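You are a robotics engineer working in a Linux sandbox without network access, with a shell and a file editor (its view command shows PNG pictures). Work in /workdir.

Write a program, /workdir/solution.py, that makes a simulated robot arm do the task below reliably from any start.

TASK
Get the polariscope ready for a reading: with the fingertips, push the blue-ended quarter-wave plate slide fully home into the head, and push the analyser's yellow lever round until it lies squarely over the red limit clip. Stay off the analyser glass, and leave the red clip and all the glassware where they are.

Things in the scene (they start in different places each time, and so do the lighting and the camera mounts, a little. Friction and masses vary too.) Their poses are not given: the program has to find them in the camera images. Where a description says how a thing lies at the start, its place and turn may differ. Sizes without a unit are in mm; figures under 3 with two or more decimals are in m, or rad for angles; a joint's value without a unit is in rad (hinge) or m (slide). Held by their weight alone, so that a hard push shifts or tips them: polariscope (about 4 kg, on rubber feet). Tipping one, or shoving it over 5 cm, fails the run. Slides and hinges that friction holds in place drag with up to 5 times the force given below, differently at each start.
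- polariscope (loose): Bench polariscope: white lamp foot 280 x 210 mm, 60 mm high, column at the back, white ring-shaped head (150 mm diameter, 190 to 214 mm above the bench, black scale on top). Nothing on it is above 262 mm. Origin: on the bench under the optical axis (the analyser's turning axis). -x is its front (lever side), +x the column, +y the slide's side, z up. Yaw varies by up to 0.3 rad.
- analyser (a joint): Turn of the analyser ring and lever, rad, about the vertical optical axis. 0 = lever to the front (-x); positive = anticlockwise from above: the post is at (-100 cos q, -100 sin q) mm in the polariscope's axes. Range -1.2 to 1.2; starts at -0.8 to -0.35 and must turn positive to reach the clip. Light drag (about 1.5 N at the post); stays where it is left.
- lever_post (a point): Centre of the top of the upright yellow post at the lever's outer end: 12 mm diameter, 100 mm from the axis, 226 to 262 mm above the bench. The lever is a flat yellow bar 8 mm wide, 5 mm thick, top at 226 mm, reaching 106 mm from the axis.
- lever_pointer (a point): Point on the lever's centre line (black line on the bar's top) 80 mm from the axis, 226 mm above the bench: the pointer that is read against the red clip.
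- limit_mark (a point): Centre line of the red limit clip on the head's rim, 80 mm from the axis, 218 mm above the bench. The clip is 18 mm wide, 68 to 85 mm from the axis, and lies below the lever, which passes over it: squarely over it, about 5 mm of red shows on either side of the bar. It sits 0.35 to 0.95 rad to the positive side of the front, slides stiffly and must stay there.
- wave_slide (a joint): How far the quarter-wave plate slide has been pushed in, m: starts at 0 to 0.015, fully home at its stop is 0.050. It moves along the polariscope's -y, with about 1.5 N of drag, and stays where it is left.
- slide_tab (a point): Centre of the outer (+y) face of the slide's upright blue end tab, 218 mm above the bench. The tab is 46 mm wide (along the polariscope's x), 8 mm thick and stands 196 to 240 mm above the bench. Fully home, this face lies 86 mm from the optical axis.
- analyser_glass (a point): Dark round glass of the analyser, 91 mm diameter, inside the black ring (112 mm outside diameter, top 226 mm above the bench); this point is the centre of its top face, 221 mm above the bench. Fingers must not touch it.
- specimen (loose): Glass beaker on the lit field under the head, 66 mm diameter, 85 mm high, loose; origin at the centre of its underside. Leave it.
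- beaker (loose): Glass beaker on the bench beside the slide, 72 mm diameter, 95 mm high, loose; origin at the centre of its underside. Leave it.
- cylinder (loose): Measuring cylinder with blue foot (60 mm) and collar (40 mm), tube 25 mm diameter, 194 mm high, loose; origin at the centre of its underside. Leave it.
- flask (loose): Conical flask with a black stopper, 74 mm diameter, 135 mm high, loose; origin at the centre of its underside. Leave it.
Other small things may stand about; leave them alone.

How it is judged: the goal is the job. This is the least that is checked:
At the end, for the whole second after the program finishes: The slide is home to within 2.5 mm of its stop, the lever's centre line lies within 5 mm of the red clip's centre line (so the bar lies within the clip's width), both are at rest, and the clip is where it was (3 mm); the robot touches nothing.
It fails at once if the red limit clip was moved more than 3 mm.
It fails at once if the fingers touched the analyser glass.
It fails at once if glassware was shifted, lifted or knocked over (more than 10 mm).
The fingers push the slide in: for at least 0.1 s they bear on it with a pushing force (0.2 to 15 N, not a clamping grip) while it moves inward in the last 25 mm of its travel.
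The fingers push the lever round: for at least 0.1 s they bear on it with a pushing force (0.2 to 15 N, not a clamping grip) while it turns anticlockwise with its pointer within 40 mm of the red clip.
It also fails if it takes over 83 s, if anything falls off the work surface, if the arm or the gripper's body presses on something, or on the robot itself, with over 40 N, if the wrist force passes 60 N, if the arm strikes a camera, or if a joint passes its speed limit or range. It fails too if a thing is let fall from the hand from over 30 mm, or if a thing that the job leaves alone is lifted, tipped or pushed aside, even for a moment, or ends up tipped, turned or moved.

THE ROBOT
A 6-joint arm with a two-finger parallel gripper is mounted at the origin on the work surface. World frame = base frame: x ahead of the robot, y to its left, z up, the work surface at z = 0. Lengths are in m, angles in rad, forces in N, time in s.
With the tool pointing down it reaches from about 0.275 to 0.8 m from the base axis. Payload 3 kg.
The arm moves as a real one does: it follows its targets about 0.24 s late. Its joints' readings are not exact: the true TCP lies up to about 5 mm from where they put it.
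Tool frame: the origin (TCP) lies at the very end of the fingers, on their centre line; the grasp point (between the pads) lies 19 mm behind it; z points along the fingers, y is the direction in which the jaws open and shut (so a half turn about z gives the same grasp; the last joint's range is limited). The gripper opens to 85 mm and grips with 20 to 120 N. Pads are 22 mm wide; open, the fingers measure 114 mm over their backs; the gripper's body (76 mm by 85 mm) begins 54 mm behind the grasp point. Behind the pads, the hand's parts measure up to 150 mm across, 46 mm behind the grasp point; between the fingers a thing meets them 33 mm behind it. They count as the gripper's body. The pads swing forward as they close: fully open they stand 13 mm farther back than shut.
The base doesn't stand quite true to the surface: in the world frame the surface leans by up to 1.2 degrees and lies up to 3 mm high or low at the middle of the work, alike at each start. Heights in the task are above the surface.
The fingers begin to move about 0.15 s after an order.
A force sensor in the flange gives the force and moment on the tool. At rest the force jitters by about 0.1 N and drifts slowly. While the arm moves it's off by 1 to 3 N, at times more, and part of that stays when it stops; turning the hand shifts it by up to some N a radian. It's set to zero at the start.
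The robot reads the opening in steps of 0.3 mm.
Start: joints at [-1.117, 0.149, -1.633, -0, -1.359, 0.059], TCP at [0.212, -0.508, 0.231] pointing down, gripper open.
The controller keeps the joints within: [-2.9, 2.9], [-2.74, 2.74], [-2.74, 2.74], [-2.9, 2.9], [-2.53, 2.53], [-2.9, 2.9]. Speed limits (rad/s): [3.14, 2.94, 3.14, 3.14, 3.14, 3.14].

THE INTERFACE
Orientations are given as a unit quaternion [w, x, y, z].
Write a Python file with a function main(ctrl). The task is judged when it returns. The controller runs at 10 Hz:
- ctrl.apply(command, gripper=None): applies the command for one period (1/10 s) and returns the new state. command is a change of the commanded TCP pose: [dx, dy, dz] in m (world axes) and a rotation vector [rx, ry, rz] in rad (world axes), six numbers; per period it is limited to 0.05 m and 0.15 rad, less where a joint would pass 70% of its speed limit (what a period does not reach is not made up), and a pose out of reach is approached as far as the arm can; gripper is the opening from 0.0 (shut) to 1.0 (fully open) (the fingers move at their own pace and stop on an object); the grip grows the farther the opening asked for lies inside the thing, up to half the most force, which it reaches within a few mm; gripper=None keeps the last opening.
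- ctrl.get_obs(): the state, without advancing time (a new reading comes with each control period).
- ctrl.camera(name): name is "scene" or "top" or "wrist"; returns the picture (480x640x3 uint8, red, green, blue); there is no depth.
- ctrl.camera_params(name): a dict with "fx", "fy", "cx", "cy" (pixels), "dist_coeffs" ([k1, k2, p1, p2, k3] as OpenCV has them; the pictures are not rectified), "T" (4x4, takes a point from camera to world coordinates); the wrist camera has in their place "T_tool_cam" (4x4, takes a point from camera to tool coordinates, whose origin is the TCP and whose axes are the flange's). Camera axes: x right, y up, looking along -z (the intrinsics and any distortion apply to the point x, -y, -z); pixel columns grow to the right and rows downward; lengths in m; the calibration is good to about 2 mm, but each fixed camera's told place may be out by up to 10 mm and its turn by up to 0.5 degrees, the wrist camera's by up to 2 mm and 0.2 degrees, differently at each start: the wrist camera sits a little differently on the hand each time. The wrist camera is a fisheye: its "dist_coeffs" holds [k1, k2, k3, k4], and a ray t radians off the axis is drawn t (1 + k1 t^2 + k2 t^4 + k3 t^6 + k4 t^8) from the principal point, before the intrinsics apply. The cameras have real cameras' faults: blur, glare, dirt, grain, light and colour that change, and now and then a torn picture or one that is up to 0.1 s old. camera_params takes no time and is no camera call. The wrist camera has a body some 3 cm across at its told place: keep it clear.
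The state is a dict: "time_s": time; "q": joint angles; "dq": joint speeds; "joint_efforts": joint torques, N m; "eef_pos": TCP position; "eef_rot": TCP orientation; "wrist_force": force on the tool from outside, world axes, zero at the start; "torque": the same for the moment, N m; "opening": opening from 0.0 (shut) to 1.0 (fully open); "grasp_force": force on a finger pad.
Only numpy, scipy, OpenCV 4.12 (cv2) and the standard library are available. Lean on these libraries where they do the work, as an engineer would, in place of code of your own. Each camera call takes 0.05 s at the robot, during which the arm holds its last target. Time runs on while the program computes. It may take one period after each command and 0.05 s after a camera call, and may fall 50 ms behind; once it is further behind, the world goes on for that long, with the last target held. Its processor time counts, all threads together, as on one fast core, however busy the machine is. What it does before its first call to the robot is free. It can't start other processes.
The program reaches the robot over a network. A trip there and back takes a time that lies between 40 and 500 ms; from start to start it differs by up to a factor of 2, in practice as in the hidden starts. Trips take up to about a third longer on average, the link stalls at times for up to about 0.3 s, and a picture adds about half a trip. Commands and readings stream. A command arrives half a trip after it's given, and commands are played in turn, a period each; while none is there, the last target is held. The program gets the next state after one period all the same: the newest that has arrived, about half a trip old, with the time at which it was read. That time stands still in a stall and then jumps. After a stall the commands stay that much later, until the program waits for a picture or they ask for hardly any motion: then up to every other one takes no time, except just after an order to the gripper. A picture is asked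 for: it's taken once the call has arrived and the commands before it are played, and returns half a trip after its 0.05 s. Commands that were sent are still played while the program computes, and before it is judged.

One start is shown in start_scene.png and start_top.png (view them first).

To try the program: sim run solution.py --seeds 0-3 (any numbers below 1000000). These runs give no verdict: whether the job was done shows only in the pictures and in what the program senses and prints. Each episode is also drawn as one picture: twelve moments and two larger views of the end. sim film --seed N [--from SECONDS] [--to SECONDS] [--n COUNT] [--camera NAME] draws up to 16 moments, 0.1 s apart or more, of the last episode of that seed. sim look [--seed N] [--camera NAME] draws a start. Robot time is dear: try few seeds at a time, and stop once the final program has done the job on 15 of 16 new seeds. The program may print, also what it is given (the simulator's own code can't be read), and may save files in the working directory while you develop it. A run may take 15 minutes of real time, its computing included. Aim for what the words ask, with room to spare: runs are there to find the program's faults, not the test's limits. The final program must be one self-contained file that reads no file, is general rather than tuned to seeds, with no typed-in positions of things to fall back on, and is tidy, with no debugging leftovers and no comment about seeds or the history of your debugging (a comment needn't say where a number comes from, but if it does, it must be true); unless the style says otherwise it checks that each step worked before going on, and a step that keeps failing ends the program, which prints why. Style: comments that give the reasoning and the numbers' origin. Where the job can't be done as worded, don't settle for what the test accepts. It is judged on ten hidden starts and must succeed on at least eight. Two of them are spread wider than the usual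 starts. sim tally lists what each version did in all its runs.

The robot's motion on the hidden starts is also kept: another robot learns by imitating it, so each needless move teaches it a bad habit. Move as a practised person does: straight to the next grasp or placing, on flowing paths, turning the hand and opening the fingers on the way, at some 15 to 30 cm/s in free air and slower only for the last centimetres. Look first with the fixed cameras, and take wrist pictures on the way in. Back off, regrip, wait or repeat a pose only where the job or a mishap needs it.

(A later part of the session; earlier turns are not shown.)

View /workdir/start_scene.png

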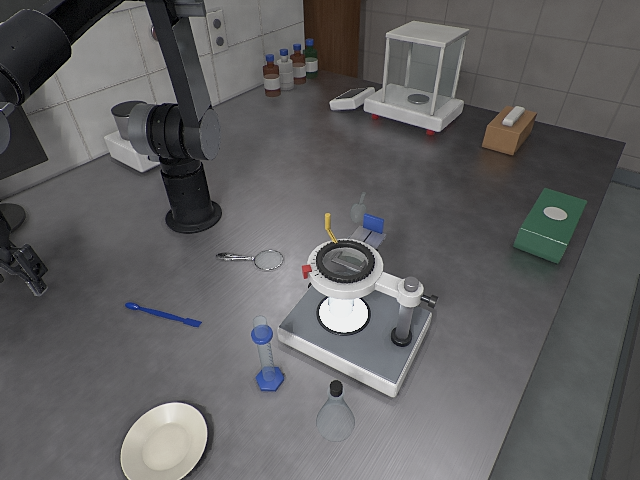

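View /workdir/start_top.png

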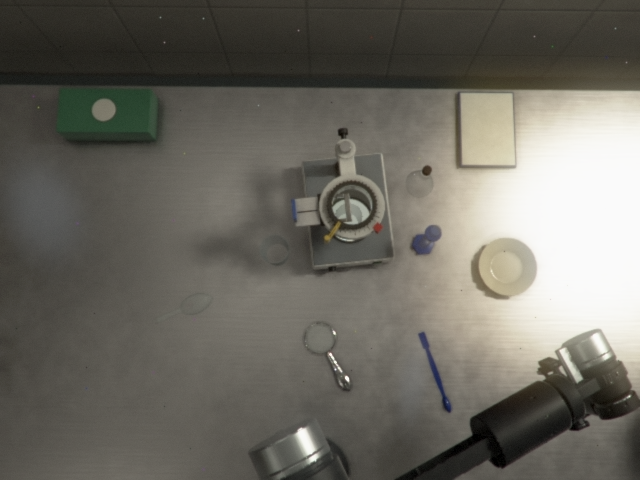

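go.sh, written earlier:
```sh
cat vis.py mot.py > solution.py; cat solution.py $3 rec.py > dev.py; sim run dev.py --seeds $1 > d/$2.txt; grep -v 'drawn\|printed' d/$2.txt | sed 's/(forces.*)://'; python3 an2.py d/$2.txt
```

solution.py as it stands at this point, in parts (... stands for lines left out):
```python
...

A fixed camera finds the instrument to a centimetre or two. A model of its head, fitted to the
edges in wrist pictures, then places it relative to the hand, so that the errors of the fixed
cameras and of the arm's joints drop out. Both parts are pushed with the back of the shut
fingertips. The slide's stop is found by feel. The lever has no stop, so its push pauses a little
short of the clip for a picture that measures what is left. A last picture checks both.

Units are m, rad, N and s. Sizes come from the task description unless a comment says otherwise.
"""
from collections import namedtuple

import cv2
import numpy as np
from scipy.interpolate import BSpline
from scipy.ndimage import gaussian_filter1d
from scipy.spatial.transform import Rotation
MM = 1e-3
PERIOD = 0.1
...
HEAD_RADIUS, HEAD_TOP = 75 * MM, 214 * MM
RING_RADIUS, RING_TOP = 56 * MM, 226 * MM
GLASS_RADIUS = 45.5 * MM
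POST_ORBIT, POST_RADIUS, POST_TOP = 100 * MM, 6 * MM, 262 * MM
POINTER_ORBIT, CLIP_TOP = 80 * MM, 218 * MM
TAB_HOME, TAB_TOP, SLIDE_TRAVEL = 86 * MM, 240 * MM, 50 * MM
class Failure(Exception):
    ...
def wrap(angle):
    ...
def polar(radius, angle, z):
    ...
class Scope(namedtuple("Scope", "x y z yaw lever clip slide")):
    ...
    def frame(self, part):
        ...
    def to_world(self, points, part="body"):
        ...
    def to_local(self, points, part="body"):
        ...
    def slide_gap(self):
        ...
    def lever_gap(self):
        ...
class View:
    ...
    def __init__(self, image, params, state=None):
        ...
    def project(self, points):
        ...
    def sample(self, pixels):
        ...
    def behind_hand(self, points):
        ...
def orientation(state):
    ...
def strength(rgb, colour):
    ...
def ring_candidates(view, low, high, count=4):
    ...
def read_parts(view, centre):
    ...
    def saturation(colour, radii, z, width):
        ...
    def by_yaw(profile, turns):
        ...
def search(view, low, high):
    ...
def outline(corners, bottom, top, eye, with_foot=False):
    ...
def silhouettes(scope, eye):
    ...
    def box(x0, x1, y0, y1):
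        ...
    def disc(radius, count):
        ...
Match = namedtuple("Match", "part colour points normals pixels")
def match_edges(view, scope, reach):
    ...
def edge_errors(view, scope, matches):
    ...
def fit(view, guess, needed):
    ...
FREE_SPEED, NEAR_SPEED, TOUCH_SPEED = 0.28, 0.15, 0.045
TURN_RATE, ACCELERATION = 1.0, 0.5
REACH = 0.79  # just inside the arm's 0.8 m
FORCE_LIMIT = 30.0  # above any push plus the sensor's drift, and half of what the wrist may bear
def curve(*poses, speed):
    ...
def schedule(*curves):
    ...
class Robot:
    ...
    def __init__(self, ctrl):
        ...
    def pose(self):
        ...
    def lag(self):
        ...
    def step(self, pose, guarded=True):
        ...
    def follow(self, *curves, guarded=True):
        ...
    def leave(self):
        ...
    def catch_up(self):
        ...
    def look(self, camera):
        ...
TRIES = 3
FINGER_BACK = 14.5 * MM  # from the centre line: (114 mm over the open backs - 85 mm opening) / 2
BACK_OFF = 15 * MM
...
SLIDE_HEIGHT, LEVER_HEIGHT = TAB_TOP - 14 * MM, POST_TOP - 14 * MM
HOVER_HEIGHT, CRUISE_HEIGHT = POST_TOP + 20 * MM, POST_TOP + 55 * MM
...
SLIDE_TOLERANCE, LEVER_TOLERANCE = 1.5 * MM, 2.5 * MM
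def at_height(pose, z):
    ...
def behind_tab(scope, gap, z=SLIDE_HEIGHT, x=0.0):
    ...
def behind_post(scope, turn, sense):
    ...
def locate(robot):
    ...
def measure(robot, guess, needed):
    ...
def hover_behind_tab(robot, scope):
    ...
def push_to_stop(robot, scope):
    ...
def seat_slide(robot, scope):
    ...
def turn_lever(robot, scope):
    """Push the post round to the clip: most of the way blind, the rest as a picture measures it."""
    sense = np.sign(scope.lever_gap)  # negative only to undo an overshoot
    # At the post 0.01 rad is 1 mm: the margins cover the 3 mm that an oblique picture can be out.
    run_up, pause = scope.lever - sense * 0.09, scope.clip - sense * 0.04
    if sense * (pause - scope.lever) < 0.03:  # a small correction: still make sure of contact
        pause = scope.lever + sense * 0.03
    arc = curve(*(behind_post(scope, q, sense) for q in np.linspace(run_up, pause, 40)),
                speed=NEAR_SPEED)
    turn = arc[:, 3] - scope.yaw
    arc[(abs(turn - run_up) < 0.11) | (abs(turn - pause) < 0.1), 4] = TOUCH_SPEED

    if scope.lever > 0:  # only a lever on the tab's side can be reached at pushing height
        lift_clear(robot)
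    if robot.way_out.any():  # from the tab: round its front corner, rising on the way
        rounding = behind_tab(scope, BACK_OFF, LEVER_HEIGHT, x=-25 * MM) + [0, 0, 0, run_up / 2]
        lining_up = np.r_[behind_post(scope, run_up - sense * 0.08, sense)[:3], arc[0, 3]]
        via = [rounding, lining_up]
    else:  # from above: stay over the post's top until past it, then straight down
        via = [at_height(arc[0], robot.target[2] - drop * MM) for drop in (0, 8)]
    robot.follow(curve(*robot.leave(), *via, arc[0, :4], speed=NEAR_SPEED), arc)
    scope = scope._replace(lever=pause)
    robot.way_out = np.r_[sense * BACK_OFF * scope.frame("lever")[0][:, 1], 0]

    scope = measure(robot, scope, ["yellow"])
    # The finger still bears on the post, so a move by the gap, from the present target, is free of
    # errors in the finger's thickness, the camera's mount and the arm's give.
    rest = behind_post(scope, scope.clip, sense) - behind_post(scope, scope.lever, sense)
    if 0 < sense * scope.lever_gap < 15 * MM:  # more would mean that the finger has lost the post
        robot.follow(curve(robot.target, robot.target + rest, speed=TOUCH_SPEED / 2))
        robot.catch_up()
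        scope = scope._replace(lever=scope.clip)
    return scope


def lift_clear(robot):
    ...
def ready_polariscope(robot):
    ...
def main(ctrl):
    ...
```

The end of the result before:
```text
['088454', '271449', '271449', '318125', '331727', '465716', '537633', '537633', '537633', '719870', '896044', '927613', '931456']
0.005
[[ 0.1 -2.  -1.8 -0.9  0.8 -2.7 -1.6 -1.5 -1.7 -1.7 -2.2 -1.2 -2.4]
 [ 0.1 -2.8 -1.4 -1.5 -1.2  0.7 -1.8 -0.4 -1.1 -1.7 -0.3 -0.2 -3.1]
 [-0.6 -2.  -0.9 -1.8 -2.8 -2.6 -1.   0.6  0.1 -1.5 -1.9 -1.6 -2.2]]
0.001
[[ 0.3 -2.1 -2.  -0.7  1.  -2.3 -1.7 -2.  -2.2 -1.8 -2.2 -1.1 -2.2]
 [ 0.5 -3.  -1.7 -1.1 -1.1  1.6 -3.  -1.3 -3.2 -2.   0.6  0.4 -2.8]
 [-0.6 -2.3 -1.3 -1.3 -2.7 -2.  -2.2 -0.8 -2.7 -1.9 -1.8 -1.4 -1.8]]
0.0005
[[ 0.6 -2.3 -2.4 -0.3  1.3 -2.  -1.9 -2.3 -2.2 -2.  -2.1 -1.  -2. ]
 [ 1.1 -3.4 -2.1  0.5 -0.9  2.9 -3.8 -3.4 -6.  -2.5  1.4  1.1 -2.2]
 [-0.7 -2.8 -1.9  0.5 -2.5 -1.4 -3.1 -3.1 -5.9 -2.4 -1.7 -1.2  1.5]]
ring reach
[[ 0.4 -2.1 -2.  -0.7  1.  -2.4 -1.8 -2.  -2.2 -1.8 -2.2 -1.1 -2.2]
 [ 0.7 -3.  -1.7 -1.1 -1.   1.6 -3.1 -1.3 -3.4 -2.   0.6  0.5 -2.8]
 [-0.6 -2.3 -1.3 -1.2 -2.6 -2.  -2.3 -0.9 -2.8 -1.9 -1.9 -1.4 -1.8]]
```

```bash
cd /workdir; python3 - <<'E'
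s=open('mot.py').read()
a='''    scope = measure(robot, scope, ["yellow"])
'''
assert a in s
s=s.replace(a,'''    try:
        scope = measure(robot, scope, ["yellow"])
    except Failure as reason:  # glare can bleach the lever; the last picture is from elsewhere
        print("Finishing the turn from the earlier measurement:", reason)
''')
open('mot.py','w').write(s)
E
sh go.sh 8,10,11 o4; awk 'length>101' solution.py; sed -n '/^def outline/,$p' solution.py
```

```text
seed 8: ran (16.27 s)
  peaks  {'wrist_N': 12.81, 'joint_speed': 0.37}
    Ready: slide 0.0 mm from home, lever 0.4 mm from the clip's centre line
    id 537633
seed 10: ran (14.64 s)
  peaks  {'wrist_N': 9.1, 'joint_speed': 0.36}
    Ready: slide -0.0 mm from home, lever 0.3 mm from the clip's centre line
    id 210198
seed 11: ran (15.79 s)
  peaks  {'wrist_N': 11.92, 'joint_speed': 0.35}
    Ready: slide 0.3 mm from home, lever 0.1 mm from the clip's centre line
    id 465890
3 run
== seed 8 537633 ['t', 'w', 'w', 'w']
  [ 540.9   96.8    2.2  189.7 -704.   566.3    3. ] [-103.4  121.5  280.4] bla:72/90,+0.00 whi:23/24,-0.20 blu:25/27,+0.00 red:18/22,+0.80 yel:20/28,+1.00
  [542.5  97.8   3.  183.9 491.6 566.5  49.5] [-102.8   18.9  246.7] bla:58/88,+0.00 whi:59/59,+0.00 blu:32/33,+0.20 red:8/10,+0.00 yel:26/28,+1.00 yel:7/12,+1.20
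  [542.8  97.8   3.4 183.  560.5 565.9  50. ] [-101.    31.2  278.9] bla:65/95,+0.00 whi:69/69,+0.00 blu:30/33,+0.20 red:9/10,-0.10 yel:27/28,+0.30 yel:14/20,+0.40
  stop at [ -0.5 100.6 223.5] force [-2.6 12.8  0.5] drag 6.9 creep steps 16
== seed 10 210198 ['t', 'w', 'w', 'w']
  [ 641.3 -126.7   -3.9 -122.  -402.   521.6   14. ] [-67.8 143.5 286.7] bla:84/92,+0.40 whi:45/45,+0.00 blu:26/27,+0.20 red:15/22,-0.20 yel:24/25,+0.80 yel:1/4,+1.60
  [ 641.9 -126.3   -1.9 -128.1  443.   531.8   49.7] [-101.7   18.2  246.8] bla:66/97,-0.20 whi:59/59,+0.20 blu:32/32,+0.20 red:8/11,+0.20 yel:24/24,+0.60 yel:10/10,+1.00
  [ 642.  -126.4   -1.4 -130.6  529.8  533.7   50. ] [-99.5  30.6 283.5] bla:75/99,+0.00 whi:59/59,+0.40 blu:30/32,+0.20 red:8/10,-0.10 yel:24/24,+0.00 yel:20/20,+0.10
  stop at [  0.1  99.7 226.6] force [-1.   9.3 -1.2] drag 2.1 creep steps 17
== seed 11 465890 ['t', 'w', 'w', 'w']
  [ 623.4   62.6    0.9 -444.5 -677.2  675.8    6.3] [-109.1  115.6  281.8] bla:76/89,+0.00 whi:17/18,+0.00 blu:22/27,+0.20 red:16/22,+1.40 yel:18/28,+0.80 yel:1/6,+1.70
  [ 626.3   61.4    1.3 -444.7  618.8  681.7   49.3] [-101.    20.4  248.2] bla:54/87,+0.00 whi:47/48,+0.20 blu:33/33,+0.20 red:7/9,+0.00 yel:26/28,+0.70 yel:11/11,+1.20
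  [ 626.4   61.6    1.9 -445.2  685.1  683.9   49.7] [-100.4   35.6  280.3] bla:64/94,+0.00 whi:63/63,+0.00 blu:28/33,+0.40 red:6/8,-0.40 yel:27/28,+0.50 yel:20/20,+0.20
  stop at [ -0.1 100.9 224.2] force [ 0.4 10.3 -5.9] drag 7.0 creep steps 14
              ("lever", "yellow", disc(POST_RADIUS, 16) - [POST_ORBIT, 0], RING_TOP, POST_TOP, False)]
        profile = strength(view.sample(pixels[:, None] + offsets[:, None] * normals[:, None]), colour)
        return View(image, self.ctrl.camera_params(camera), self.state if camera == "wrist" else None)
        robot.follow(curve(*lead, at_height(lead[-1], HOVER_HEIGHT), speed=NEAR_SPEED), guarded=False)
def outline(corners, bottom, top, eye, with_foot=False):
    """Points and anticlockwise tangents on the silhouette of an upright prism, seen from above.

    The corners run anticlockwise. A side that faces away from the eye ends at its top edge; one
    that faces the eye ends at its foot, which is of use only where nothing else covers it.
    """
    sides = np.roll(corners, -1, axis=0) - corners
    lengths = np.linalg.norm(sides, axis=1)
    normals = sides[:, ::-1] * [1, -1] / lengths[:, None]
    facing = np.sum(normals * (eye[:2] - corners), axis=1) > 0
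    rows = []
    for i, corner in enumerate(corners):
        if with_foot or not facing[i]:
            count = max(1, int(lengths[i] / (3 * MM)))
            rows += [[*(corner + sides[i] * (k + 1) / (count + 1)), bottom if facing[i] else top,
                      *(sides[i] / lengths[i]), 0] for k in range(count)]
        if facing[i] != facing[i - 1]:
            rows += [[*corner, z, 0, 0, -1 if facing[i] else 1]
                     for z in np.arange(bottom + 12 * MM, top - 2 * MM, 4 * MM)]
    return np.reshape(rows, (-1, 2, 3))


def silhouettes(scope, eye):
    """The model's edges that show from the eye: (part, colour inside, points and tangents)."""
    def box(x0, x1, y0, y1):
        return np.array([[x0, y0], [x1, y0], [x1, y1], [x0, y1]]) * MM

    def disc(radius, count):
        return polar(radius, np.arange(count) * 2 * np.pi / count, 0)[:, :2]

    prisms = [("body", "black", disc(RING_RADIUS, 100), HEAD_TOP, RING_TOP, True),
              ("body", "white", disc(HEAD_RADIUS, 80), HEAD_TOP, HEAD_TOP, False),
              ("slide", "blue", box(-23, 23, 128, 136), 196 * MM, TAB_TOP, False),
              ("clip", "red", box(-85, -68, -9, 9), HEAD_TOP, CLIP_TOP, True),
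              ("lever", "yellow", box(-92, -50, -4, 4), 221 * MM, RING_TOP, True),
              ("lever", "yellow", disc(POST_RADIUS, 16) - [POST_ORBIT, 0], RING_TOP, POST_TOP, False)]
    return [(part, colour, outline(corners, bottom, top, scope.to_local(eye, part), with_foot))
            for part, colour, corners, bottom, top, with_foot in prisms]


FINE_REACH = 3  # pixels
Match = namedtuple("Match", "part colour points normals pixels")


def match_edges(view, scope, reach):
    """For each model edge point, find where its colour ends, within `reach` pixels across it."""
    offsets = np.arange(-reach, reach + 0.1, 0.2)
    matches = []
    for part, colour, edge in silhouettes(scope, view.eye):
        places = scope.to_world(edge[:, 0], part)
        hidden = view.behind_hand(places)
        if part == "clip":  # under the 8 mm bar, or so near that the two blur together
            hidden |= np.abs(scope.to_local(places, "lever")[:, 1]) < 7 * MM
        edge = edge[~hidden]
        if not len(edge):
            continue
        points, tangents = edge[:, 0], edge[:, 1]
        pixels, ahead = view.project(scope.to_world([points, points + MM * tangents], part))
        normals = (ahead - pixels)[:, ::-1] * [-1, 1]
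        normals /= np.linalg.norm(normals, axis=1, keepdims=True) + 1e-9
        profile = strength(view.sample(pixels[:, None] + offsets[:, None] * normals[:, None]), colour)
        if colour == "black" and reach > FINE_REACH:
            # The ring's shadow on the head can be the larger step, but the ring is the larger ratio.
            profile = -60 * np.log(10 - profile)
        fall = -gaussian_filter1d(profile, 4, order=1, mode="nearest") / 0.2  # levels per pixel
        best, peak = fall.argmax(1), fall.max(1)
        # Grain alone gives up to about 3; a covered stretch is far fainter than the rest.
        good = peak > max(3, 0.3 * np.percentile(peak, 75))
        found = pixels + offsets[best, None] * normals
        if good.any():
            matches.append(Match(part, colour, points[good], normals[good], found[good]))
    return matches


def edge_errors(view, scope, matches):
    """Pixels by which each model edge point lies outside its edge in the picture."""
    pixels = view.project(np.vstack([scope.to_world(m.points, m.part) for m in matches]))
    return np.sum((pixels - np.vstack([m.pixels for m in matches]))
                  * np.vstack([m.normals for m in matches]), axis=1)


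def fit(view, guess, needed):
    """Fit the model to a wrist picture; None unless the ring and the `needed` colours agree."""
    # The guess is held loosely: it only decides what the picture leaves open, such as hidden parts.
    spread = np.array(Scope(0.02, 0.02, 0.005, 0.1, 0.2, 0.2, 0.02))
    guess = np.array(guess)
    values = guess.copy()
    for reach in (12, 8, 5, FINE_REACH, FINE_REACH):
        matches = match_edges(view, Scope(*values), reach)
        if not matches:
            return None
        nudged = [edge_errors(view, Scope(*(values + d)), matches) for d in np.diag(spread * 1e-3)]
        errors = edge_errors(view, Scope(*values), matches)
        slopes = (np.transpose(nudged) - errors[:, None]) / 1e-3
        if reach > FINE_REACH:  # the height is known to a few mm: don't let wrong matches rescale it
            slopes[:, 2] = 0
        step = np.zeros(len(values))
        for _ in range(8):  # reweighted least squares; Cauchy weights shed the wrong matches
            weighted = slopes.T / (1 + ((errors + slopes @ step) / (reach / 3)) ** 2)
            step = -np.linalg.solve(weighted @ slopes + np.eye(len(values)),
                                    weighted @ errors + (values - guess) / spread)
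        values += step * spread
    scope = Scope(*values)
    colours = np.concatenate([[m.colour] * len(m.points) for m in matches])
    agreeing = colours[np.abs(edge_errors(view, scope, matches)) < 1.5]
    enough = np.sum(agreeing == "black") >= 30 and all(np.sum(agreeing == c) >= 6 for c in needed)
    return scope if enough else None


# ---------------------------------------------------------------------------------------- moving

FREE_SPEED, NEAR_SPEED, TOUCH_SPEED = 0.28, 0.15, 0.045
TURN_RATE, ACCELERATION = 1.0, 0.5
REACH = 0.79  # just inside the arm's 0.8 m
FORCE_LIMIT = 30.0  # above any push plus the sensor's drift, and half of what the wrist may bear


def curve(*poses, speed):
    """Rows of (x, y, z, yaw, speed limit) from the first pose to the last, bent by those between."""
    degree = min(2, len(poses) - 1)
    knots = np.r_[[0] * degree, np.linspace(0, 1, len(poses) - degree + 1), [1] * degree]
    rows = BSpline(knots, np.array(poses), degree)(np.linspace(0, 1, 100))
    return np.c_[rows, np.full(len(rows), speed)]


def schedule(*curves):
    """One pose per period along joined curves, from rest to rest, within their speed limits."""
    path = np.vstack([curves[0]] + [rows[1:] for rows in curves[1:]])
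    steps = np.diff(path[:, :4], axis=0)
    lengths = np.linalg.norm(steps[:, :3], axis=1) + 1e-9
    bends = np.linalg.norm(np.diff(steps[:, :3] / lengths[:, None], axis=0), axis=1) + 1e-9
    limit = np.min([path[1:-1, 4], np.sqrt(ACCELERATION * lengths[1:] / bends),
                    TURN_RATE * lengths[1:] / (np.abs(steps[1:, 3]) + 1e-9)], axis=0)
    way = np.r_[0, np.cumsum(lengths)]
    # Each point's speed must allow for reaching every other point's limit in the way between them.
    speed = np.sqrt(np.min(np.r_[0, limit, 0] ** 2 + 2 * ACCELERATION * abs(way - way[:, None]), 1))
    times = np.r_[0, np.cumsum(2 * lengths / (speed[:-1] + speed[1:]))]
    ticks = np.linspace(0, times[-1], int(times[-1] / PERIOD) + 2)[1:]
    return np.transpose([np.interp(ticks, times, column) for column in path[:, :4].T])


class Robot:
    """Keeps track of the commanded pose (x, y, z, yaw); the fingers stay shut and point down."""

    def __init__(self, ctrl):
        self.ctrl = ctrl
        self.state = ctrl.get_obs()
        self.target = self.pose
        self.way_out = np.zeros(4)  # the move that frees the fingers from what they bear on

    @property
    def pose(self):
        x, y, _ = orientation(self.state).apply([1, 0, 0])
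        return np.r_[self.state["eef_pos"], np.arctan2(y, x)]

    @property
    def lag(self):
        return np.linalg.norm(self.state["eef_pos"] - self.target[:3])

    def step(self, pose, guarded=True):
        dx, dy, dz, turn = pose - self.target
        self.state = self.ctrl.apply([dx, dy, dz, 0, 0, turn], gripper=0.0)
        self.target = pose
        if guarded and np.linalg.norm(self.state["wrist_force"]) > FORCE_LIMIT:
            self.step(self.pose, guarded=False)  # take the load off at once
            raise Failure("the hand ran into something")

    def follow(self, *curves, guarded=True):
        for pose in schedule(*curves):
            self.step(pose, guarded)

    def leave(self):
        """First poses of a new path: straight off any contact, so that friction drags nothing."""
        way_out, self.way_out = self.way_out, np.zeros(4)
        return [self.target + k * way_out for k in ((0, 0.6, 1) if way_out.any() else (0,))]

    def catch_up(self):
        """Hold the target until the arm, which follows 0.24 s late, has all but arrived.

        A stall of the link adds to that delay, so the readings decide. The 4 mm allow for the
        arm's give under a push; the rest of the move ends while the next call is on its way.
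        """
        for held in range(10):
            if held >= 3 and self.lag < 4 * MM:
                break
            self.step(self.target)

    def look(self, camera):
        image = self.ctrl.camera(camera)
        self.state = self.ctrl.get_obs()
        return View(image, self.ctrl.camera_params(camera), self.state if camera == "wrist" else None)


# --------------------------------------------------------------------------------------- the job

TRIES = 3
FINGER_BACK = 14.5 * MM  # from the centre line: (114 mm over the open backs - 85 mm opening) / 2
BACK_OFF = 15 * MM
# Heights of the fingertips. Some 15 mm of overlap bear a few mm of error, and keep the tips well
# above the clip and the lever's bar; both pushes stay outside the head's rim, off the glass.
SLIDE_HEIGHT, LEVER_HEIGHT = TAB_TOP - 14 * MM, POST_TOP - 14 * MM
HOVER_HEIGHT, CRUISE_HEIGHT = POST_TOP + 20 * MM, POST_TOP + 55 * MM
# What the last picture may show: well inside the 2.5 mm and 5 mm that the task allows.
SLIDE_TOLERANCE, LEVER_TOLERANCE = 1.5 * MM, 2.5 * MM


def at_height(pose, z):
    return np.r_[pose[:2], z, pose[3]]


def behind_tab(scope, gap, z=SLIDE_HEIGHT, x=0.0):
    """Pose in which the finger's back would touch the tab if that were `gap` from home."""
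    return np.r_[scope.to_world([x, TAB_HOME + gap + FINGER_BACK, z]), scope.yaw]


def behind_post(scope, turn, sense):
    """Pose in which the finger's back would touch the post at `turn`, pushing in that sense.

    The hand turns with the lever. That keeps the finger square to the push, and the wrist camera
    above the lever's line, from where bar and clip show no sideways parallax.
    """
    orbit = POST_ORBIT - 2 * MM  # wrist pictures show the hand straying outward by that much
    beside = [-orbit, sense * (POST_RADIUS + FINGER_BACK), LEVER_HEIGHT]
    return np.r_[scope._replace(lever=turn).to_world(beside, "lever"), scope.yaw + turn]


def locate(robot):
    """Search all that the arm can reach, from above or else from the side."""
    for camera in ("top", "scene") * TRIES:
        scope = search(robot.look(camera), np.array([0.2, -0.6]), np.array([0.9, 0.6]))
        if scope:
            return scope
    raise Failure("the fixed cameras do not show the polariscope")


def measure(robot, guess, needed):
    """Fit the model to a wrist picture, taking another only if that one will not do."""
    robot.catch_up()
    for _ in range(TRIES):
        view = robot.look("wrist")
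        low, high = np.array(guess[:2]) - 0.11, np.array(guess[:2]) + 0.11
        # The ring must be near the guess, which a fixed camera can put some 25 mm out.
        starts = [guess._replace(x=x, y=y) for x, y in ring_candidates(view, low, high)
                  if np.hypot(x - guess.x, y - guess.y) < 40 * MM]
        for start in starts + [guess]:
            # Failing that, the parts aren't where they were expected, and are sought afresh.
            scope = fit(view, start, needed) or fit(view, read_parts(view, start[:2])[1], needed)
            if scope:
                return scope
    raise Failure(f"the wrist camera does not show the ring with its {' and '.join(needed)} parts")


def hover_behind_tab(robot, scope):
    """Arc over the instrument and measure it on the way down to the tab."""
    lead = robot.leave()
    hover = behind_tab(scope, scope.slide_gap + 15 * MM, HOVER_HEIGHT)
    hover[:2] *= min(1, REACH / np.hypot(*hover[:2]))
    climb = at_height(lead[-1] + 0.15 * (hover - lead[-1]), CRUISE_HEIGHT)
    robot.follow(curve(*lead, climb, at_height(hover, CRUISE_HEIGHT), hover, speed=FREE_SPEED))
    scope = measure(robot, scope, ["blue"])
    if robot.lag > 2 * MM:
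        # Near the end of its reach the arm drops part of a command, and that is not made up.
        robot.target = robot.pose
    return scope


def push_to_stop(robot, scope):
    """Push the slide in; True if its stop was felt about where the picture puts it.

    Against the stop the force rises by 4 to 6 N per mm commanded, and the news comes about half a
    second late (both measured). Each mm/s of creep thus adds some 3 N to the drag, where about
    17 N would tip the instrument (40 N of weight x 0.1 m of foot / 0.23 m of height). So the
    stiffer the slide, the slower the creep.
    """
    stiffness, most_drag = 5.5 / MM, 5 * 1.5
    rise = 2.0  # the force wanders by up to 1 N while the slide runs
    doubt, near = 1.5 * MM, 4 * MM  # the usual and the worst error in the stop's place
    outward = np.r_[scope.frame("body")[0][:, 1], 0]
    home = behind_tab(scope, 0)
    unloaded = robot.state["wrist_force"]  # the sensor's zero has shifted on the way here

    # Swing down behind the tab, and take over from that path at full speed once it runs level.
    corner, start = (behind_tab(scope, scope.slide_gap + d * MM) for d in (18, 6))
    for pose in schedule(curve(robot.target, corner, start, speed=NEAR_SPEED),
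                         curve(start, home, speed=TOUCH_SPEED)):
        robot.step(pose)
        if np.isclose(pose[2], home[2]):
            break

    robot.way_out = BACK_OFF * outward
    drags = []
    while (ahead := (robot.target - home) @ outward) > -2 * near:
        gap = (robot.pose - home) @ outward
        force = (robot.state["wrist_force"] - unloaded) @ outward[:3]
        if near < gap < scope.slide_gap - near:
            drags.append(force)
        drag = np.median(drags[-5:]) if drags else most_drag
        if force > most_drag + 2 * rise or (gap < near and force > drag + rise):
            return gap < near
        # The arm gives under the drag, so the target has to lead by that much before it slows.
        to_creep = ahead + drag / stiffness - doubt
        creep = np.interp(drag, [2, most_drag], [3.2 * MM, 2 * MM])
        speed = np.clip(0.6 * to_creep / PERIOD, creep, TOUCH_SPEED)
        robot.step(robot.target - speed * PERIOD * outward)
    return False


def seat_slide(robot, scope):
    for _ in range(TRIES):
        scope = hover_behind_tab(robot, scope)
        if push_to_stop(robot, scope):
            return scope._replace(slide=SLIDE_TRAVEL)
    raise Failure("the slide's stop was not felt where it should be")


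def turn_lever(robot, scope):
    """Push the post round to the clip: most of the way blind, the rest as a picture measures it."""
    sense = np.sign(scope.lever_gap)  # negative only to undo an overshoot
    # At the post 0.01 rad is 1 mm: the margins cover the 3 mm that an oblique picture can be out.
    run_up, pause = scope.lever - sense * 0.09, scope.clip - sense * 0.04
    if sense * (pause - scope.lever) < 0.03:  # a small correction: still make sure of contact
        pause = scope.lever + sense * 0.03
    arc = curve(*(behind_post(scope, q, sense) for q in np.linspace(run_up, pause, 40)),
                speed=NEAR_SPEED)
    turn = arc[:, 3] - scope.yaw
    arc[(abs(turn - run_up) < 0.11) | (abs(turn - pause) < 0.1), 4] = TOUCH_SPEED

    if scope.lever > 0:  # only a lever on the tab's side can be reached at pushing height
        lift_clear(robot)
    if robot.way_out.any():  # from the tab: round its front corner, rising on the way
        rounding = behind_tab(scope, BACK_OFF, LEVER_HEIGHT, x=-25 * MM) + [0, 0, 0, run_up / 2]
        lining_up = np.r_[behind_post(scope, run_up - sense * 0.08, sense)[:3], arc[0, 3]]
        via = [rounding, lining_up]
    else:  # from above: stay over the post's top until past it, then straight down
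        via = [at_height(arc[0], robot.target[2] - drop * MM) for drop in (0, 8)]
    robot.follow(curve(*robot.leave(), *via, arc[0, :4], speed=NEAR_SPEED), arc)
    scope = scope._replace(lever=pause)
    robot.way_out = np.r_[sense * BACK_OFF * scope.frame("lever")[0][:, 1], 0]

    try:
        scope = measure(robot, scope, ["yellow"])
    except Failure as reason:  # glare can bleach the lever; the last picture is from elsewhere
        print("Finishing the turn from the earlier measurement:", reason)
    # The finger still bears on the post, so a move by the gap, from the present target, is free of
    # errors in the finger's thickness, the camera's mount and the arm's give.
    rest = behind_post(scope, scope.clip, sense) - behind_post(scope, scope.lever, sense)
    if 0 < sense * scope.lever_gap < 15 * MM:  # more would mean that the finger has lost the post
        robot.follow(curve(robot.target, robot.target + rest, speed=TOUCH_SPEED / 2))
        robot.catch_up()
        scope = scope._replace(lever=scope.clip)
    return scope


def lift_clear(robot):
    if robot.target[2] < HOVER_HEIGHT - 5 * MM:
        lead = robot.leave()
        robot.follow(curve(*lead, at_height(lead[-1], HOVER_HEIGHT), speed=NEAR_SPEED), guarded=False)


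def ready_polariscope(robot):
    scope = locate(robot)
    for _ in range(TRIES):
        if scope.slide_gap > SLIDE_TOLERANCE:
            scope = seat_slide(robot, scope)
        if abs(scope.lever_gap) > LEVER_TOLERANCE:
            scope = turn_lever(robot, scope)
        lift_clear(robot)
        scope = measure(robot, scope, ["blue", "yellow", "red"])
        result = (f"slide {scope.slide_gap / MM:.1f} mm from home, "
                  f"lever {abs(scope.lever_gap) / MM:.1f} mm from the clip's centre line")
        if scope.slide_gap <= SLIDE_TOLERANCE and abs(scope.lever_gap) <= LEVER_TOLERANCE:
            return result
    raise Failure(f"after {TRIES} tries, {result}")


def main(ctrl):
    robot = Robot(ctrl)
    try:
        print("Ready:", ready_polariscope(robot))
    except Failure as reason:
        print("Stopped:", reason)
        lift_clear(robot)
```

```bash
cd /workdir; python3 - <<'E'
def rep(s,a,b):
    assert s.count(a)==1,a
    return s.replace(a,b)
s=open('vis.py').read()
s=rep(s,"== c) >= 6","== c) >= 4")
s=rep(s,"    enough = np","    # The knurled ring has 100 points; the clip, with the bar over it, has only about 10.\n    enough = np")
s=rep(s,"Grain alone gives up to about 3; a covered stretch is far fainter than the rest.","Drop what may be grain, and stretches far fainter than the rest, which are likely covered.")
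s=rep(s,"Sizes come from the task description unless a comment says otherwise.","The instrument's sizes are the task description's, unless noted.")
s=rep(s,"    prisms = [","    # Of the lever's bar only the stretch is used that pictures show free of the post.\n    prisms = [")
open('vis.py','w').write(s)
E
cat vis.py mot.py > solution.py; sim run solution.py --seeds 100-107 | grep -v printed | sed 's/(forces.*)://'
```

```text
seed 100: ran (18.37 s)
  peaks  {'wrist_N': 12.19, 'joint_speed': 0.34}
    Ready: slide -0.0 mm from home, lever 0.5 mm from the clip's centre line
seed 101: ran (14.78 s)
  peaks  {'wrist_N': 10.09, 'joint_speed': 0.37}
    Ready: slide -0.0 mm from home, lever 0.3 mm from the clip's centre line
seed 102: ran (15.58 s)
  peaks  {'wrist_N': 12.37, 'joint_speed': 0.38}
    Ready: slide 0.1 mm from home, lever 0.0 mm from the clip's centre line
seed 103: ran (14.25 s)
  peaks  {'wrist_N': 12.29, 'joint_speed': 0.38}
    Ready: slide -0.2 mm from home, lever 0.0 mm from the clip's centre line
seed 104: ran (15.69 s)
  peaks  {'wrist_N': 9.71, 'joint_speed': 0.37}
    Ready: slide 0.1 mm from home, lever 0.4 mm from the clip's centre line
seed 105: ran (14.21 s)
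  peaks  {'wrist_N': 17.59, 'joint_speed': 0.37}
    Ready: slide -0.2 mm from home, lever 0.1 mm from the clip's centre line
seed 106: ran (14.85 s)
  peaks  {'wrist_N': 11.99, 'joint_speed': 0.36}
    Ready: slide 0.1 mm from home, lever 0.4 mm from the clip's centre line
seed 107: ran (14.17 s)
  peaks  {'wrist_N': 12.25, 'joint_speed': 0.39}
    Ready: slide -0.0 mm from home, lever 0.6 mm from the clip's centre line
seed 100 drawn, picture: /workdir/pics/film_29_100.png
seed 101 drawn, picture: /workdir/pics/film_29_101.png
seed 102 drawn, picture: /workdir/pics/film_29_102.png
seed 103 drawn, picture: /workdir/pics/film_29_103.png
seed 104 drawn, picture: /workdir/pics/film_29_104.png
seed 105 drawn, picture: /workdir/pics/film_29_105.png
seed 106 drawn, picture: /workdir/pics/film_29_106.png
seed 107 drawn, picture: /workdir/pics/film_29_107.png
8 run
```

```bash
cd /workdir; sim run solution.py --seeds 108-115 | grep -v 'printed\|drawn' | sed 's/(forces.*)://'; sim tally; python3 - <<'E'
import cv2,glob,numpy as np
R=[]
for s in range(100,116):
    c=cv2.resize(cv2.imread(glob.glob(f'pics/film_*_{s}.png')[0])[750:950,220:420],(400,400),interpolation=cv2.INTER_CUBIC);cv2.putText(c,str(s),(5,25),0,.9,(0,255,0),2);R.append(c)
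cv2.imwrite('d/end.png',np.vstack([np.hstack(R[i:i+4]) for i in range(0,16,4)]))
E
sim film --seed 105 --from 6 --to 9.5 --n 12 --camera scene
```

View /workdir/d/end.png

```text
seed 108: ran (14.72 s)
  peaks  {'wrist_N': 12.09, 'joint_speed': 0.36}
    Ready: slide -0.1 mm from home, lever 0.2 mm from the clip's centre line
seed 109: ran (16.5 s)
  peaks  {'wrist_N': 12.26, 'joint_speed': 0.36}
    Ready: slide 0.2 mm from home, lever 0.3 mm from the clip's centre line
seed 110: ran (15.1 s)
  peaks  {'wrist_N': 13.09, 'joint_speed': 0.36}
    Ready: slide 0.0 mm from home, lever 0.1 mm from the clip's centre line
seed 111: ran (25.77 s, 0.06 s of it while the program computed)
  peaks  {'wrist_N': 5.81, 'joint_speed': 0.18}
    Stopped: the slide's stop was not felt where it should be
seed 112: ran (13.73 s)
  peaks  {'wrist_N': 12.09, 'joint_speed': 0.36}
    Ready: slide -0.1 mm from home, lever 0.3 mm from the clip's centre line
seed 113: ran (14.31 s)
  peaks  {'wrist_N': 9.39, 'joint_speed': 0.37}
    Ready: slide -0.0 mm from home, lever 0.2 mm from the clip's centre line
seed 114: ran (15.28 s)
  peaks  {'wrist_N': 16.06, 'joint_speed': 0.37}
    Ready: slide -0.3 mm from home, lever 0.2 mm from the clip's centre line
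seed 115: ran (14.32 s)
  peaks  {'wrist_N': 11.76, 'joint_speed': 0.37}
    Ready: slide -0.2 mm from home, lever 0.0 mm from the clip's centre line
8 run
version 1, grab.py: 2 runs, on seeds 0-1; peak wrist force 0 N, highest fall 0 mm, largest shift of a thing to be left alone 0 mm
version 2, ex1.py: 3 runs, on seeds 0-2; peak wrist force 1 N, highest fall 0 mm, largest shift of a thing to be left alone 0 mm
version 3, ex2.py: 2 runs, on seeds 3-4; peak wrist force 9 N, highest fall 0 mm, largest shift of a thing to be left alone 0 mm
version 4, ex2.py: 2 runs, on seeds 3-4; peak wrist force 18 N, highest fall 0 mm, largest shift of a thing to be left alone 0 mm
version 5, dev.py: 3 runs, on seeds 0-2; peak wrist force 55 N, highest fall 0 mm, largest shift of a thing to be left alone 0 mm
version 6, dev.py: 4 runs, on seeds 0,5-7; peak wrist force 12 N, highest fall 0 mm, largest shift of a thing to be left alone 0 mm
version 7, dev.py: 2 runs, on seeds 8-9; peak wrist force 16 N, highest fall 0 mm, largest shift of a thing to be left alone 0 mm
version 8, dev.py: 3 runs, on seeds 8,10-11; peak wrist force 13 N, highest fall 0 mm, largest shift of a thing to be left alone 0 mm
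version 9, solution.py as it stands: 16 runs, on seeds 100-115; peak wrist force 18 N, highest fall 0 mm, largest shift of a thing to be left alone 0 mm
picture: /workdir/pics/part_0_105.png
```

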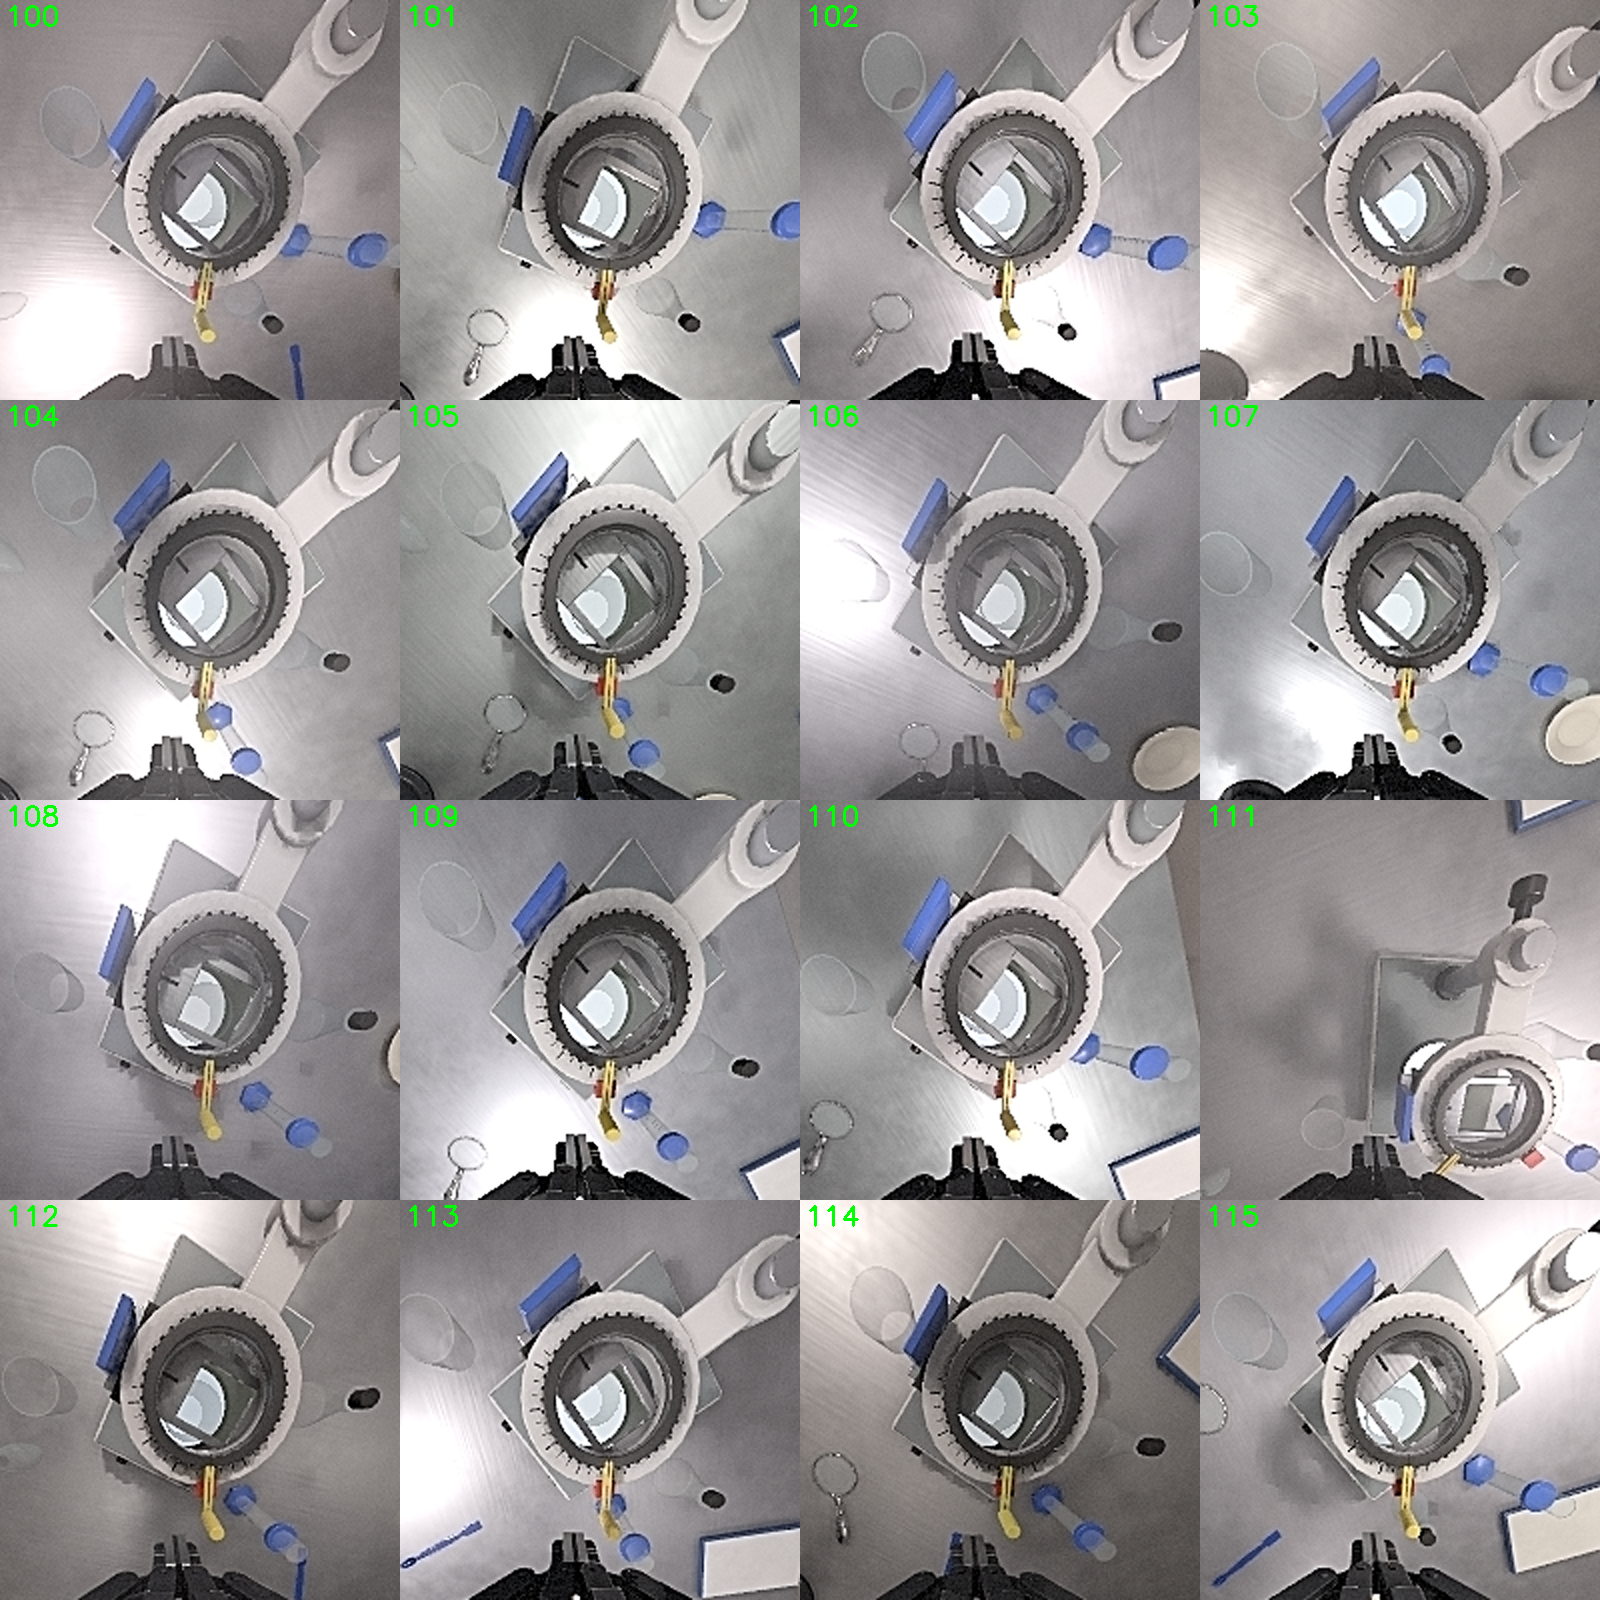

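```bash
cd /workdir; p=$(sim film --seed 111 --from 4 --to 25.5 --n 16 --camera wrist | sed 's/picture: //'); cp $p d/f111.png; cat vis.py mot.py | cmp - solution.py && echo unchanged
```

View /workdir/d/f111.png

View /workdir/pics/part_0_105.png

```text
unchanged
```

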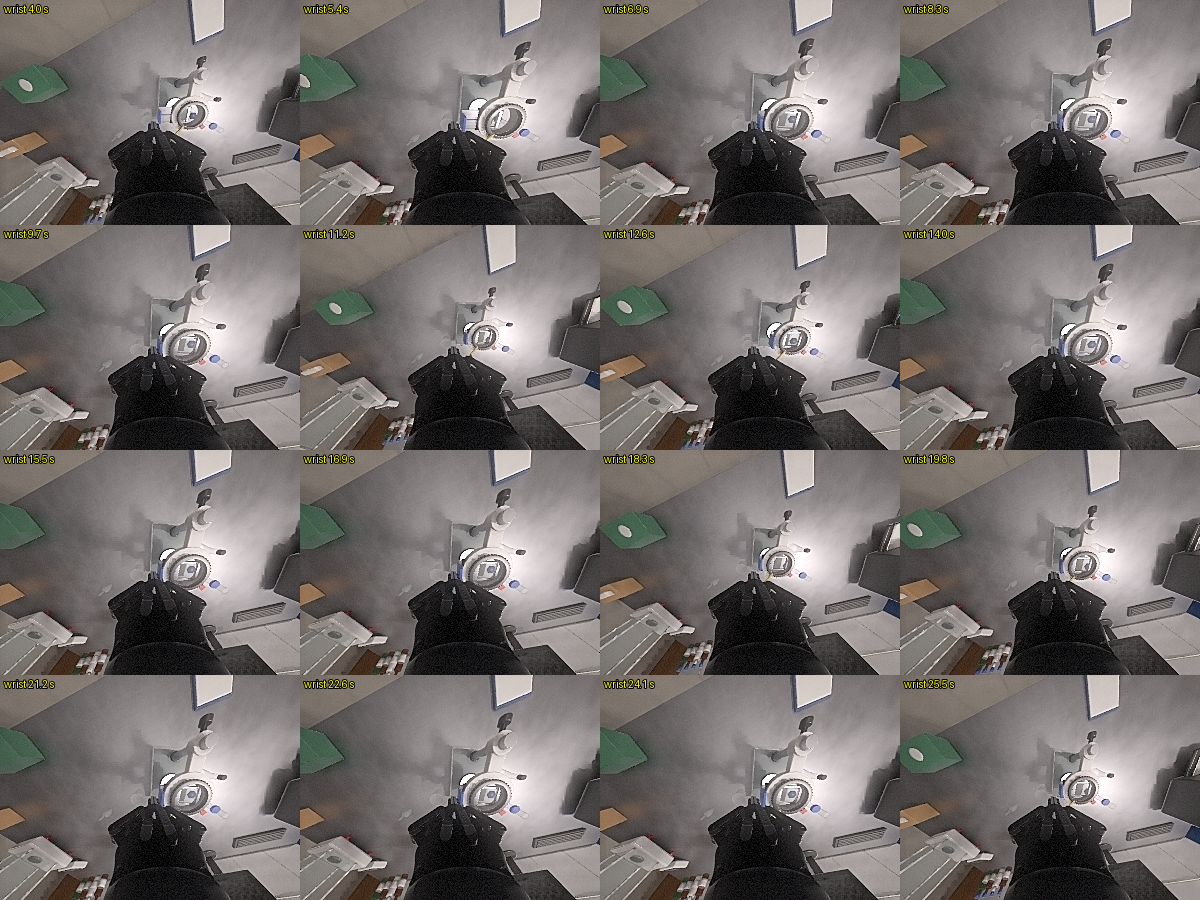

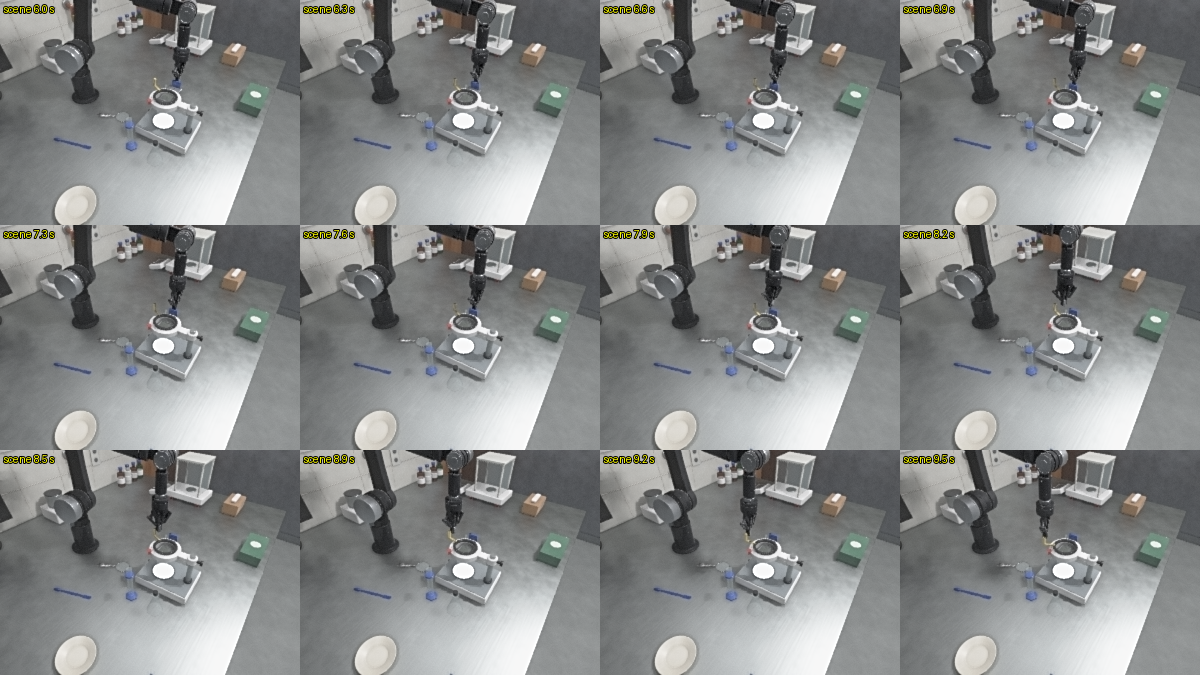

